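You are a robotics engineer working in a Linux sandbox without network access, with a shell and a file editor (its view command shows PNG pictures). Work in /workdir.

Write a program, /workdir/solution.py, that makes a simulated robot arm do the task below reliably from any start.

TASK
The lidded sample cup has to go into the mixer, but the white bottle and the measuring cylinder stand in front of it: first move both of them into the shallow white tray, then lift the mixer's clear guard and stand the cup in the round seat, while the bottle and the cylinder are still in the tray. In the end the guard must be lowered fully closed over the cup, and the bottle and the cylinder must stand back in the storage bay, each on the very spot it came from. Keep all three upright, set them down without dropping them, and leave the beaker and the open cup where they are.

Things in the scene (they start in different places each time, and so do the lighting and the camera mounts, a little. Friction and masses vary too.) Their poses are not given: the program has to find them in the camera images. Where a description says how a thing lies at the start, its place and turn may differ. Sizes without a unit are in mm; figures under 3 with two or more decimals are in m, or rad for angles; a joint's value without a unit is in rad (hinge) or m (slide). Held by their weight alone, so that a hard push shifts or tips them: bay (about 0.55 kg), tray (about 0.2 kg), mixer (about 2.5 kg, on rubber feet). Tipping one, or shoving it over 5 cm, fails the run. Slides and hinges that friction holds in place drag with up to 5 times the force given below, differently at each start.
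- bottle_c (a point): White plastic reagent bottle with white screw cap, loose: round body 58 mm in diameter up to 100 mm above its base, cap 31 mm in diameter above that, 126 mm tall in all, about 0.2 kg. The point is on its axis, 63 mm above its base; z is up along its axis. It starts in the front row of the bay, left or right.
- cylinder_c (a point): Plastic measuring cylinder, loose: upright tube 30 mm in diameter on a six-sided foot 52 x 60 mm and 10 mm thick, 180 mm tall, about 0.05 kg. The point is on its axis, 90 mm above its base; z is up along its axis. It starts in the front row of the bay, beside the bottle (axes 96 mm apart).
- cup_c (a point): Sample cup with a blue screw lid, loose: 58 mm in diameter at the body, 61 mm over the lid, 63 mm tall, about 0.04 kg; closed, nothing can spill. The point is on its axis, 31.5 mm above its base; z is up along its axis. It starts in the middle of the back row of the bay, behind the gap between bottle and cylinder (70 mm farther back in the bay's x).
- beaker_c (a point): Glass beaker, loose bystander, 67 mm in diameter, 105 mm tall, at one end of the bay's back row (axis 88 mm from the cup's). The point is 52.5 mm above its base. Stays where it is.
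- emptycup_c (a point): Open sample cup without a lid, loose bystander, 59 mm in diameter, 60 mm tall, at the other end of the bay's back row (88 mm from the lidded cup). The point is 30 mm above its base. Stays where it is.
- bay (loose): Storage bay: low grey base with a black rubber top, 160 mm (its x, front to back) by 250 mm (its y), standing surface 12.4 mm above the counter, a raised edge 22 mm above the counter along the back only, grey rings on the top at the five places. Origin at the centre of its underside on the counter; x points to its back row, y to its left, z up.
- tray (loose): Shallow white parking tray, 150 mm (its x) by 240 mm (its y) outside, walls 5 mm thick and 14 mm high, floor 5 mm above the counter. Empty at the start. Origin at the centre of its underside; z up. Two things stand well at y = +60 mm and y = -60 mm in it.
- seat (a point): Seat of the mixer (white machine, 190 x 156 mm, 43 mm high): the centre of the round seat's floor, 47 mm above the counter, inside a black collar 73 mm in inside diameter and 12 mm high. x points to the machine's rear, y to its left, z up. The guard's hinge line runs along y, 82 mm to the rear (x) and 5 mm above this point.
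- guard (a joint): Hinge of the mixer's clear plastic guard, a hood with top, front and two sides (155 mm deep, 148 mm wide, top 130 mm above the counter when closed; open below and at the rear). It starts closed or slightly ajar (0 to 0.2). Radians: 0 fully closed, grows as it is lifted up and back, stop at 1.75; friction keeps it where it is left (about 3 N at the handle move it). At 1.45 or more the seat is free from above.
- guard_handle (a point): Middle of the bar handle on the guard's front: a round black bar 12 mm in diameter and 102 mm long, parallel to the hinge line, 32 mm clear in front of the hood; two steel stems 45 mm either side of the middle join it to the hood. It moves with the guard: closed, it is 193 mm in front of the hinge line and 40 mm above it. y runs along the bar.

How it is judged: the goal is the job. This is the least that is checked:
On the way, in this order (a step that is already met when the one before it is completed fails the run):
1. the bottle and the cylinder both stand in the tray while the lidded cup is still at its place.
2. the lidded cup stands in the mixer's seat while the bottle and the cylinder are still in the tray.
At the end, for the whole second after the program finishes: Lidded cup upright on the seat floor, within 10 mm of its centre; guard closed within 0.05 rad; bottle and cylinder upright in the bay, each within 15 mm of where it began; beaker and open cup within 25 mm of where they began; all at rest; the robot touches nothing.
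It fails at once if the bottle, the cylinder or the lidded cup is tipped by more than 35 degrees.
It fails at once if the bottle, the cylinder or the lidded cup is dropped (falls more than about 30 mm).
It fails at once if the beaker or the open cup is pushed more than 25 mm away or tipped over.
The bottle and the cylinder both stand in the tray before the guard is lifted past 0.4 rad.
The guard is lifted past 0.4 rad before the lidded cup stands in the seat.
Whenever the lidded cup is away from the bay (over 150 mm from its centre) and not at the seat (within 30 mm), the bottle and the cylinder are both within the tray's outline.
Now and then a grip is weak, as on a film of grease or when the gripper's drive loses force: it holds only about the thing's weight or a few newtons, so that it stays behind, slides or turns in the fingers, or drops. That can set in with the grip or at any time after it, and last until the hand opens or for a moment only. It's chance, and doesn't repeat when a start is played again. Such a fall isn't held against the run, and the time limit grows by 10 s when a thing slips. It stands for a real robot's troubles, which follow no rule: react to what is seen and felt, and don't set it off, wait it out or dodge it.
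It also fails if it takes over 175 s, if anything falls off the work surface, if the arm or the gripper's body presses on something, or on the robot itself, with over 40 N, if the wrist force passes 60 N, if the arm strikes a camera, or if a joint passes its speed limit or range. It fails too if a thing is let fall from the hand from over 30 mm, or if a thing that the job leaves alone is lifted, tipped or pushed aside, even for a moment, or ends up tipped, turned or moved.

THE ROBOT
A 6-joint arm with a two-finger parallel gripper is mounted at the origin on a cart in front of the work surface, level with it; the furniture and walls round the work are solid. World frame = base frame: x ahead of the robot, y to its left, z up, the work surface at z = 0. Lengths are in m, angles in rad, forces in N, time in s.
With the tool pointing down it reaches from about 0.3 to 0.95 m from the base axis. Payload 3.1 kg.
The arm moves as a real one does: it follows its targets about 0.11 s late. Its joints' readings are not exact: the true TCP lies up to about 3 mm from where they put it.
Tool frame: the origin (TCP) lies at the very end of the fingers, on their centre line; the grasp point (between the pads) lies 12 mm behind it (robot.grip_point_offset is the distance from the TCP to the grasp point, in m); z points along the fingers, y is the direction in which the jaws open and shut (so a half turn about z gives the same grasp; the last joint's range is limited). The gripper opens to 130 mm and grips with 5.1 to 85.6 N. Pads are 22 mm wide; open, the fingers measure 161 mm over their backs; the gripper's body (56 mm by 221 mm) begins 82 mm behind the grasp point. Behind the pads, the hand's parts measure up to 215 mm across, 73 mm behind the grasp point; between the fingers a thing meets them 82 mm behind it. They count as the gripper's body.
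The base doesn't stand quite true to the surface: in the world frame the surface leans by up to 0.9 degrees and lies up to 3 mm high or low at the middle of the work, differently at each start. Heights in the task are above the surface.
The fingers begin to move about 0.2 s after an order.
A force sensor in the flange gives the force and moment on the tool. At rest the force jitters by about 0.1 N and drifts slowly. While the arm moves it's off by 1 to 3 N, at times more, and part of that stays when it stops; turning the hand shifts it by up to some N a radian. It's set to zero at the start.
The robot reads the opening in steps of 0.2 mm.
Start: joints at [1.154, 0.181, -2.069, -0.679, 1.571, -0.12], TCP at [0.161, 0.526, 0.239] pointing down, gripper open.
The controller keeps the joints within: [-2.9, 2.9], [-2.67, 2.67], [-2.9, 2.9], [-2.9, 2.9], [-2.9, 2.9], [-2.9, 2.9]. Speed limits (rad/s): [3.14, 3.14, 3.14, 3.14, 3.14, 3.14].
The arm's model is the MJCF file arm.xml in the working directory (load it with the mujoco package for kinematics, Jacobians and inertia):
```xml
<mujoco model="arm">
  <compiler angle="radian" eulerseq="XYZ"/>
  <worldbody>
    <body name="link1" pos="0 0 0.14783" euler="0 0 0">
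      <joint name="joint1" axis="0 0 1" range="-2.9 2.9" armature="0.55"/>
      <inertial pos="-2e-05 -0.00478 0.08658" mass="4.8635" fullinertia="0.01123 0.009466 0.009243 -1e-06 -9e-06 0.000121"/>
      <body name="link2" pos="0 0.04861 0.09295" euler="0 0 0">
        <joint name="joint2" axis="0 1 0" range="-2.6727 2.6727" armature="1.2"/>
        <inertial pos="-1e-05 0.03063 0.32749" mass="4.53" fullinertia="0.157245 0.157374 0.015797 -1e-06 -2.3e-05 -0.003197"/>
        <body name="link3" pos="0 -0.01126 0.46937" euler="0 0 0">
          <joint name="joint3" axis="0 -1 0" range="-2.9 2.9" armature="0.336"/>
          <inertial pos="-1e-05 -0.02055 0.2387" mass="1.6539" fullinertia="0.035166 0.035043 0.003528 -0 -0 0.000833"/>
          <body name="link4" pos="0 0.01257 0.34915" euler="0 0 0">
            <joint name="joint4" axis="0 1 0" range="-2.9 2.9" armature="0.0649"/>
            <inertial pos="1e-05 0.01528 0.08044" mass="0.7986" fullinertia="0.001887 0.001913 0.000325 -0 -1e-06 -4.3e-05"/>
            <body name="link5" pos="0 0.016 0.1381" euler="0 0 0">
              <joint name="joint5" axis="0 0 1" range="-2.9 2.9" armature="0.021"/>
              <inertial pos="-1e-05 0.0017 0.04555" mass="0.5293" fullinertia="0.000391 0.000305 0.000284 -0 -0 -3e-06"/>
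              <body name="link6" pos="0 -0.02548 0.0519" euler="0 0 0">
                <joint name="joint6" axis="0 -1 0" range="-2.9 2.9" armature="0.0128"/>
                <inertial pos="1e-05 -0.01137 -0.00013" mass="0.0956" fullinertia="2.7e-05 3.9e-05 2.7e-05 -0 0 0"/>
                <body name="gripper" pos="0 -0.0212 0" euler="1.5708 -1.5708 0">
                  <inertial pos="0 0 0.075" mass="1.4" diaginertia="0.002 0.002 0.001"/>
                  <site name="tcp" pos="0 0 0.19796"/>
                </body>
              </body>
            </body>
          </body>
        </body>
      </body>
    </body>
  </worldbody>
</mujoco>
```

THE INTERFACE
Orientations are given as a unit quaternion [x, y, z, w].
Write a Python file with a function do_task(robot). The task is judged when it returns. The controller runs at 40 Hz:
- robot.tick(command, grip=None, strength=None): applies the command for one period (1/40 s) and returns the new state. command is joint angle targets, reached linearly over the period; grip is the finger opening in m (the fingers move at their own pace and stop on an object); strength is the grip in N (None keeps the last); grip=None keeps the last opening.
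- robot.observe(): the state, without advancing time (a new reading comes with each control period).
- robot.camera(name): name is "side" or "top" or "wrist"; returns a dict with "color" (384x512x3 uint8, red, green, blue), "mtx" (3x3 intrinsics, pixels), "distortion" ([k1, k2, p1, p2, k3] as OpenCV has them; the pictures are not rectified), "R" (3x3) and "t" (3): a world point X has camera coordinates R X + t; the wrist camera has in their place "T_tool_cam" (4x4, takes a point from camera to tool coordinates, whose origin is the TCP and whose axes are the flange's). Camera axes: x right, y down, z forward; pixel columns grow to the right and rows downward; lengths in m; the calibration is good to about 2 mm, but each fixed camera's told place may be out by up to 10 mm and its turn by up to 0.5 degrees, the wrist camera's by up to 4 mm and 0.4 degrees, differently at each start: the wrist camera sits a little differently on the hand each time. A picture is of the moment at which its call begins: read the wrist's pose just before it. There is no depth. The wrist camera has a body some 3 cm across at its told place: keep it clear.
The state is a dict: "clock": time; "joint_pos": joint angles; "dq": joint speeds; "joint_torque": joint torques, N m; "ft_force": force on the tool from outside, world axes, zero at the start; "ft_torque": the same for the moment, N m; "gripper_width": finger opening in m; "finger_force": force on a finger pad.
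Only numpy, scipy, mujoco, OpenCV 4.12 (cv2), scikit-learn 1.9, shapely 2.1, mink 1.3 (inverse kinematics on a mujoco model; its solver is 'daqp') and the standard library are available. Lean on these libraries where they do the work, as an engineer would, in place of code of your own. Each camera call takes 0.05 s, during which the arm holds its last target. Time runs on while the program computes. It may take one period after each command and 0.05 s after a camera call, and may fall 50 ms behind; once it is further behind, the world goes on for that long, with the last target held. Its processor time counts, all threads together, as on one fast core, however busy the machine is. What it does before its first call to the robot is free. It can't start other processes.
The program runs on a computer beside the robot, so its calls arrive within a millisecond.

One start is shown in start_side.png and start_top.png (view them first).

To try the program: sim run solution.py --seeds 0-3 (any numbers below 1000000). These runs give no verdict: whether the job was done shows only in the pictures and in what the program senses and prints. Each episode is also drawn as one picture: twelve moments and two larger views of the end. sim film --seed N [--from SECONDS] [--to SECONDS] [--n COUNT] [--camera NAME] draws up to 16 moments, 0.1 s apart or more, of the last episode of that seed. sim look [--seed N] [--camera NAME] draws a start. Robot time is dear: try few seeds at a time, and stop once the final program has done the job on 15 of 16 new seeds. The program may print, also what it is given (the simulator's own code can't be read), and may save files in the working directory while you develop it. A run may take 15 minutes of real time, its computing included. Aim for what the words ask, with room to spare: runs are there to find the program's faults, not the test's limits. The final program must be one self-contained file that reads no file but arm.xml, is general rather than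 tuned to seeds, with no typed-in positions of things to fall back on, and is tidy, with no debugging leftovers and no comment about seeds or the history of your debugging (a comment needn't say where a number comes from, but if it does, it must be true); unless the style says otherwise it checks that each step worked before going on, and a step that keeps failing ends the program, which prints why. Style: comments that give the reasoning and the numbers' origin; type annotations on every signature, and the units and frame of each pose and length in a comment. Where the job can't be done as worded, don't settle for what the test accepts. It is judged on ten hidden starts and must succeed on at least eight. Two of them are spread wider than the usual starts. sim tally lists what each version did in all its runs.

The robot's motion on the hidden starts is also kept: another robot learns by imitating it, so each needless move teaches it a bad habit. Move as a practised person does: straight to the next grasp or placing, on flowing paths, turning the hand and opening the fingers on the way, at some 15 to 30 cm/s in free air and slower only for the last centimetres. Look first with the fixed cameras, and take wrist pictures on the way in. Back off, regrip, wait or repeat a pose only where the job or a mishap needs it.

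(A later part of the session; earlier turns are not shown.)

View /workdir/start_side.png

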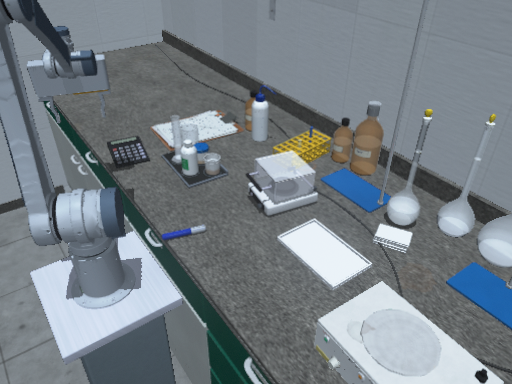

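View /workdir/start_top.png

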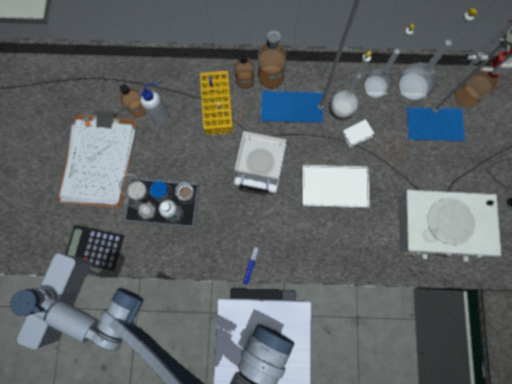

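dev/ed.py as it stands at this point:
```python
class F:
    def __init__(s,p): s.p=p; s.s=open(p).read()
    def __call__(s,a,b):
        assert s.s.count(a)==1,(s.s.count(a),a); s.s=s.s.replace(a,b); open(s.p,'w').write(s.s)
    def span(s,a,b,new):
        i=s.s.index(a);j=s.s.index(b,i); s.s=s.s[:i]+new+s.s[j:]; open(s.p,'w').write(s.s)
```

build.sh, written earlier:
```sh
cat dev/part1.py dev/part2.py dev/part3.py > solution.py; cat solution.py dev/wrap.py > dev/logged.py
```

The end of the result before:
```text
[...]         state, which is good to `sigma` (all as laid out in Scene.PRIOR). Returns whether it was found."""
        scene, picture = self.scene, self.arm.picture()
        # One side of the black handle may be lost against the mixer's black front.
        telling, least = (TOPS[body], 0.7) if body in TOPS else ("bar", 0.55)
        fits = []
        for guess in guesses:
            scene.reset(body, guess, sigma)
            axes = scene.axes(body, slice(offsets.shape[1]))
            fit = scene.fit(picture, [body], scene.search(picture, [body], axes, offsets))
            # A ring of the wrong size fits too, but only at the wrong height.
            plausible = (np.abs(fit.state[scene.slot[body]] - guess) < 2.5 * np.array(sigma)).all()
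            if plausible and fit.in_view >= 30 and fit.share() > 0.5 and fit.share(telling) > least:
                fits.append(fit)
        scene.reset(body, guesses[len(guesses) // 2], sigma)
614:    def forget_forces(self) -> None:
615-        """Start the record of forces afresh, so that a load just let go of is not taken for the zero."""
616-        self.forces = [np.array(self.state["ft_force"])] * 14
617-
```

```bash
cd /workdir && python - <<'E'
import sys; sys.path.insert(0,'dev'); from ed import F
r=F('dev/part3.py')
r('''        scene.reset(vessel, scene[vessel], [0.0005, 0.0005, 0.001])
''','''        scene.loosen(vessel, [0.0003, 0.0003, 0.001])
''')
r('''        # The fingers centre it in the tool's y, so this picture also tells the camera's place.
''','''        # The fingers centre it in the tool's y, so this picture also tells the camera's place in y.
        # In x it does not: there the vessel's place was itself measured with this camera.
''')
r('[0.002, 0.0004, 0.001]','[0.008, 0.0004, 0.001]')
E
sh dev/build.sh; md5sum solution.py; awk 'length>120' solution.py; sim run solution.py --seeds 300-303
```

```text
04d431cbffa66a925f986ccda4a3af86  solution.py
seed 300: ran (44.93 s, 0.05 s of it while the program computed)
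  peaks (forces smoothed over 0.04 s; joint_speed as a share of its limit): {'wrist_N': 18.35, 'joint_speed': 0.43}
  printed:
    done
seed 301: ran (50.24 s, 0.07 s of it while the program computed)
  peaks (forces smoothed over 0.04 s; joint_speed as a share of its limit): {'wrist_N': 17.72, 'joint_speed': 0.53}
  printed:
    done
seed 302: ran (50.63 s, 0.07 s of it while the program computed)
  peaks (forces smoothed over 0.04 s; joint_speed as a share of its limit): {'wrist_N': 20.79, 'joint_speed': 0.43}
  printed:
    done
seed 303: ran (53.59 s, 0.12 s of it while the program computed)
  peaks (forces smoothed over 0.04 s; joint_speed as a share of its limit): {'wrist_N': 16.23, 'joint_speed': 0.5}
  printed:
    done
seed 300 drawn, picture: /workdir/pics/film_53_300.png
seed 301 drawn, picture: /workdir/pics/film_53_301.png
seed 302 drawn, picture: /workdir/pics/film_53_302.png
seed 303 drawn, picture: /workdir/pics/film_53_303.png
4 run
```

View /workdir/pics/film_53_300.png

View /workdir/pics/film_53_301.png

View /workdir/pics/film_53_302.png

View /workdir/pics/film_53_303.png

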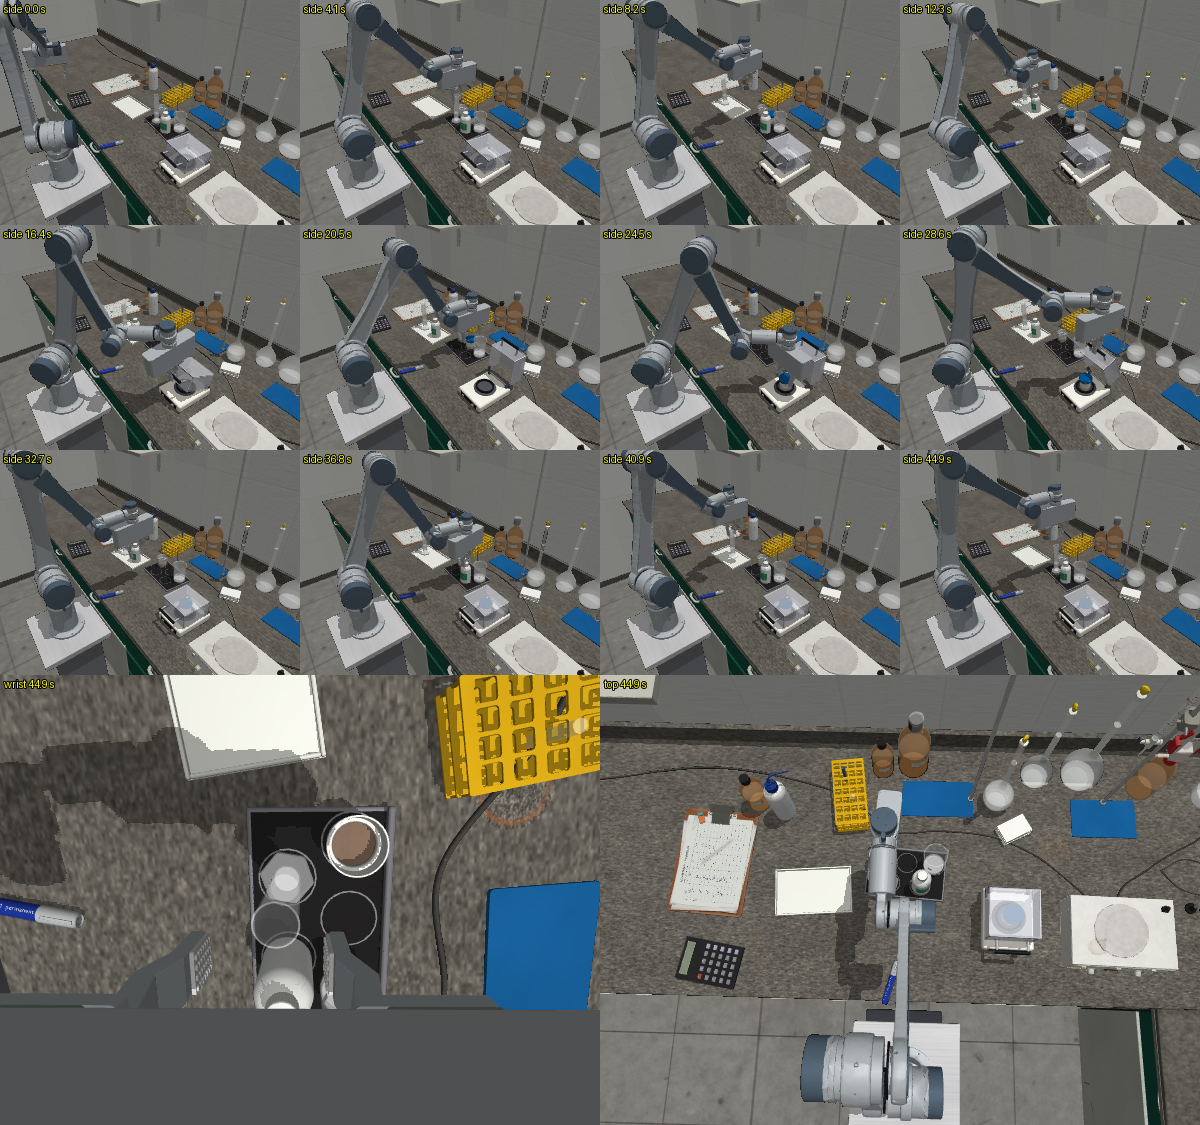

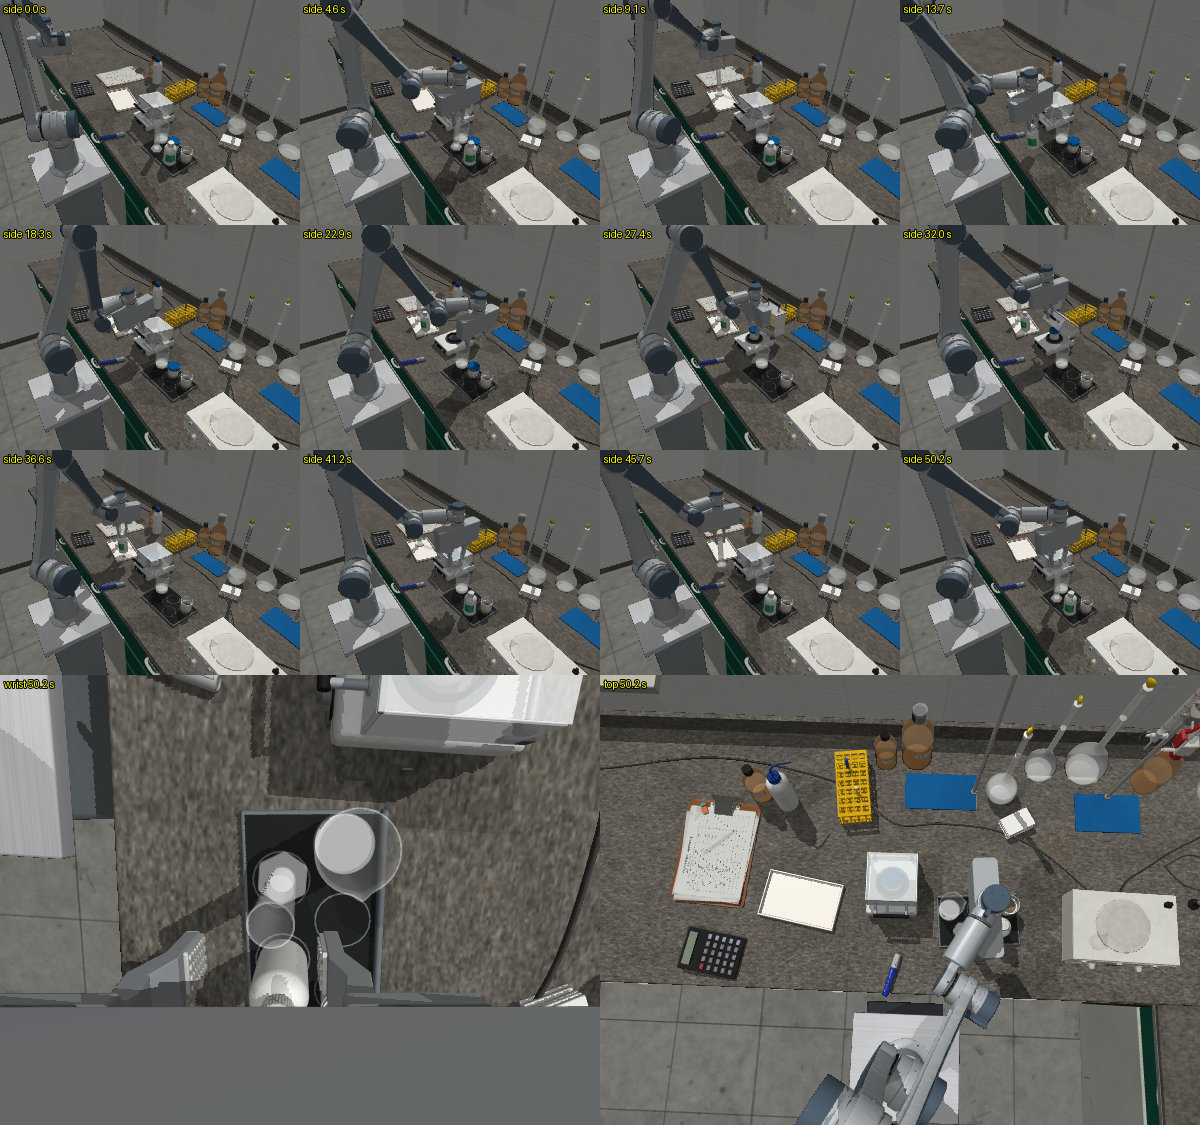

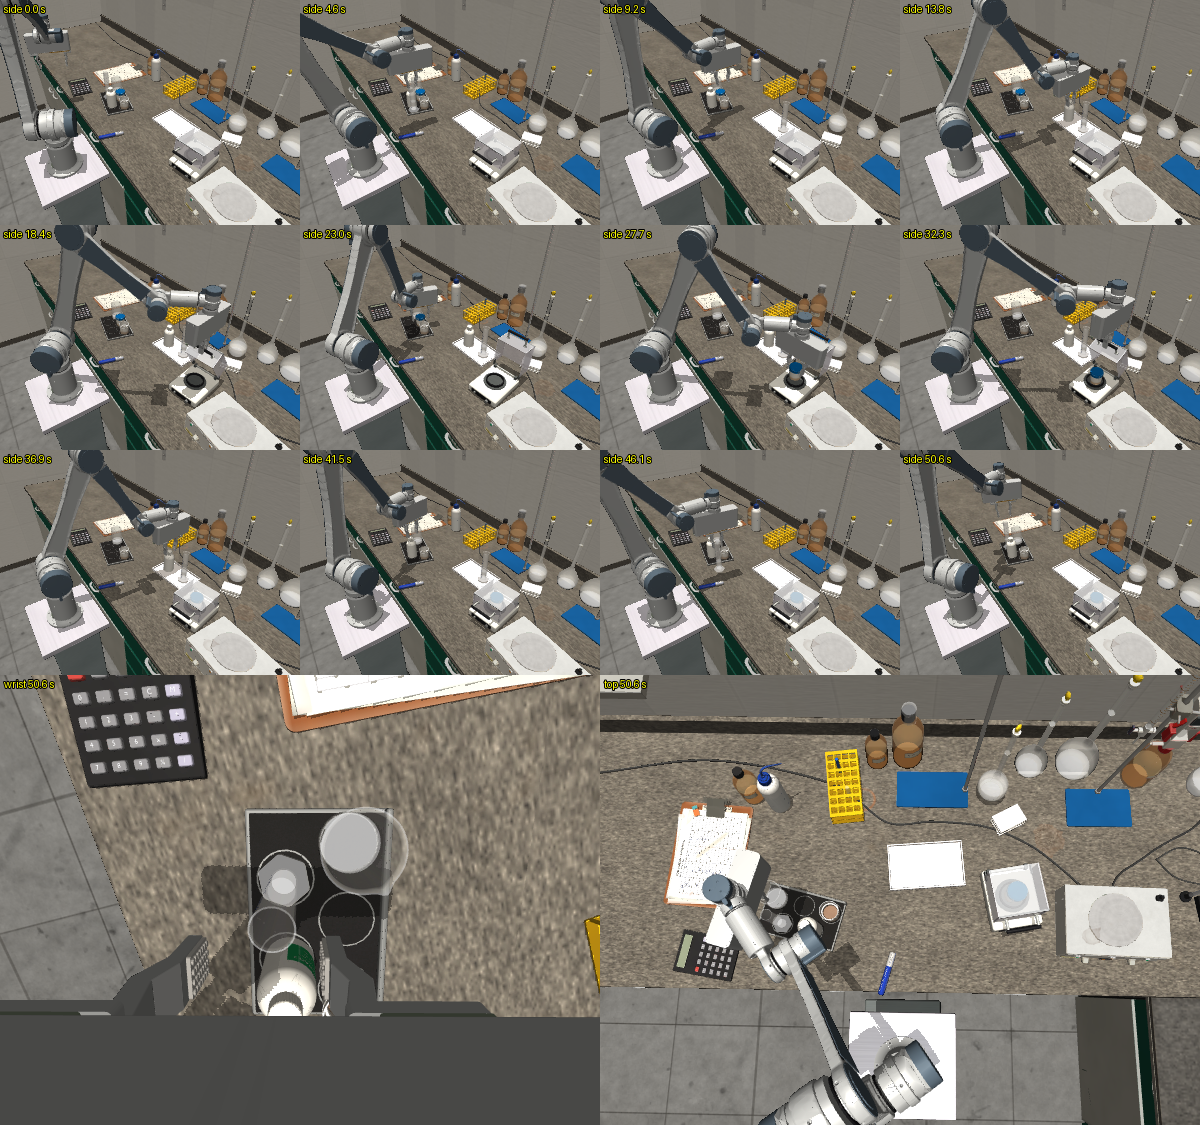

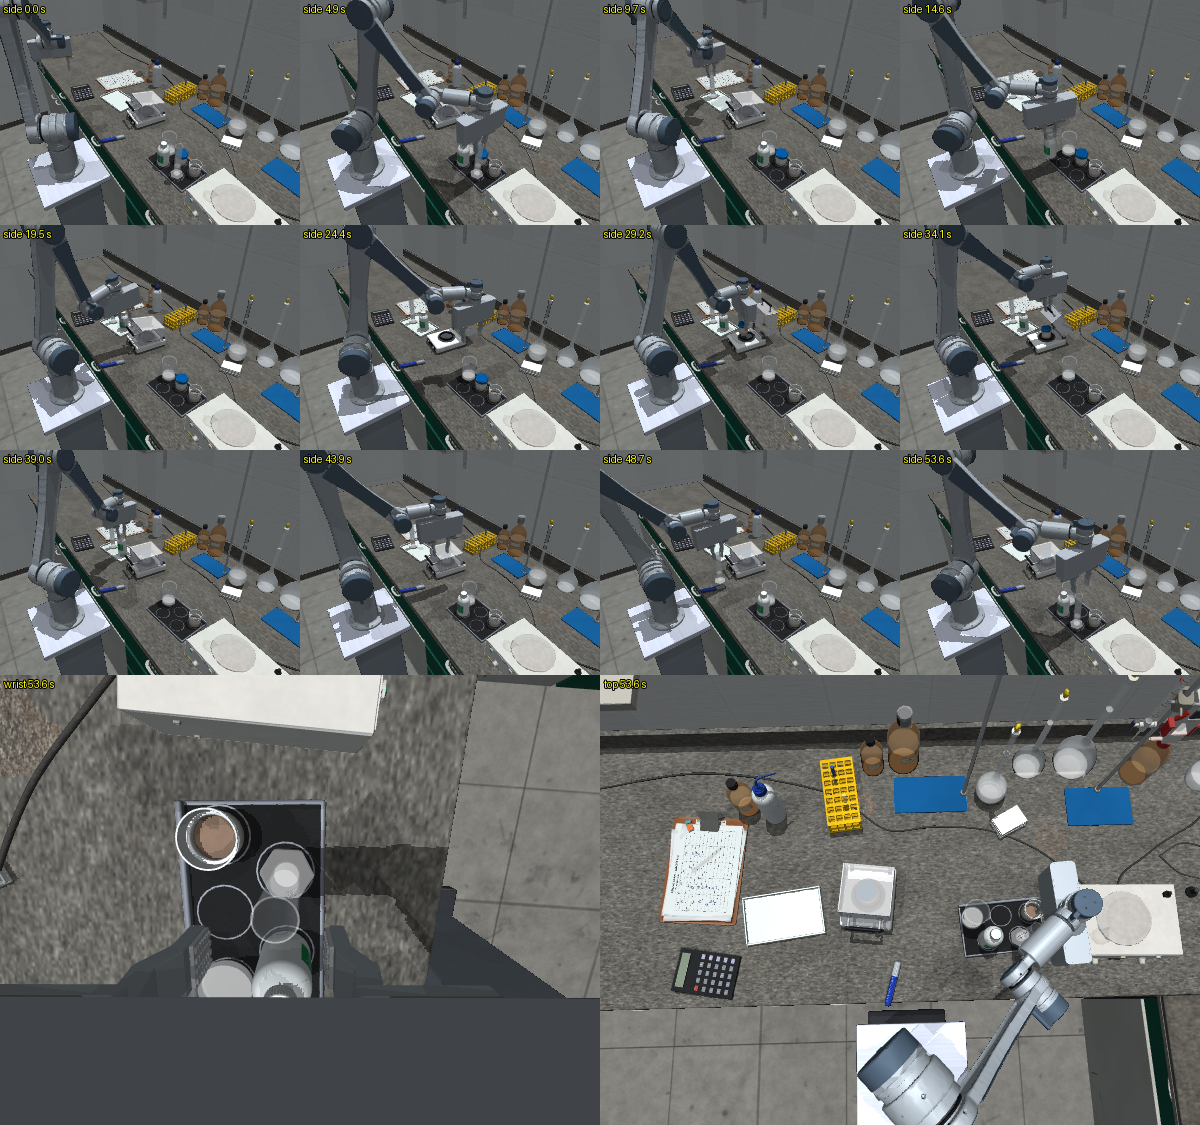

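```bash
cd /workdir && sim run solution.py --seeds 304-307
```

```text
seed 304: ran (48.87 s, 0.12 s of it while the program computed)
  peaks (forces smoothed over 0.04 s; joint_speed as a share of its limit): {'wrist_N': 18.46, 'joint_speed': 0.47}
  printed:
    done
seed 305: ran (50.47 s, 0.07 s of it while the program computed)
  peaks (forces smoothed over 0.04 s; joint_speed as a share of its limit): {'wrist_N': 18.95, 'joint_speed': 0.46}
  printed:
    done
seed 306: ran (47.82 s, 0.07 s of it while the program computed)
  peaks (forces smoothed over 0.04 s; joint_speed as a share of its limit): {'wrist_N': 27.88, 'joint_speed': 0.5}
  printed:
    done
seed 307: ran (54.49 s, 0.07 s of it while the program computed)
  peaks (forces smoothed over 0.04 s; joint_speed as a share of its limit): {'wrist_N': 17.64, 'joint_speed': 0.49}
  printed:
    done
seed 304 drawn, picture: /workdir/pics/film_57_304.png
seed 305 drawn, picture: /workdir/pics/film_57_305.png
seed 306 drawn, picture: /workdir/pics/film_57_306.png
seed 307 drawn, picture: /workdir/pics/film_57_307.png
4 run
```

View /workdir/pics/film_57_304.png

View /workdir/pics/film_57_305.png

View /workdir/pics/film_57_306.png

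View /workdir/pics/film_57_307.png

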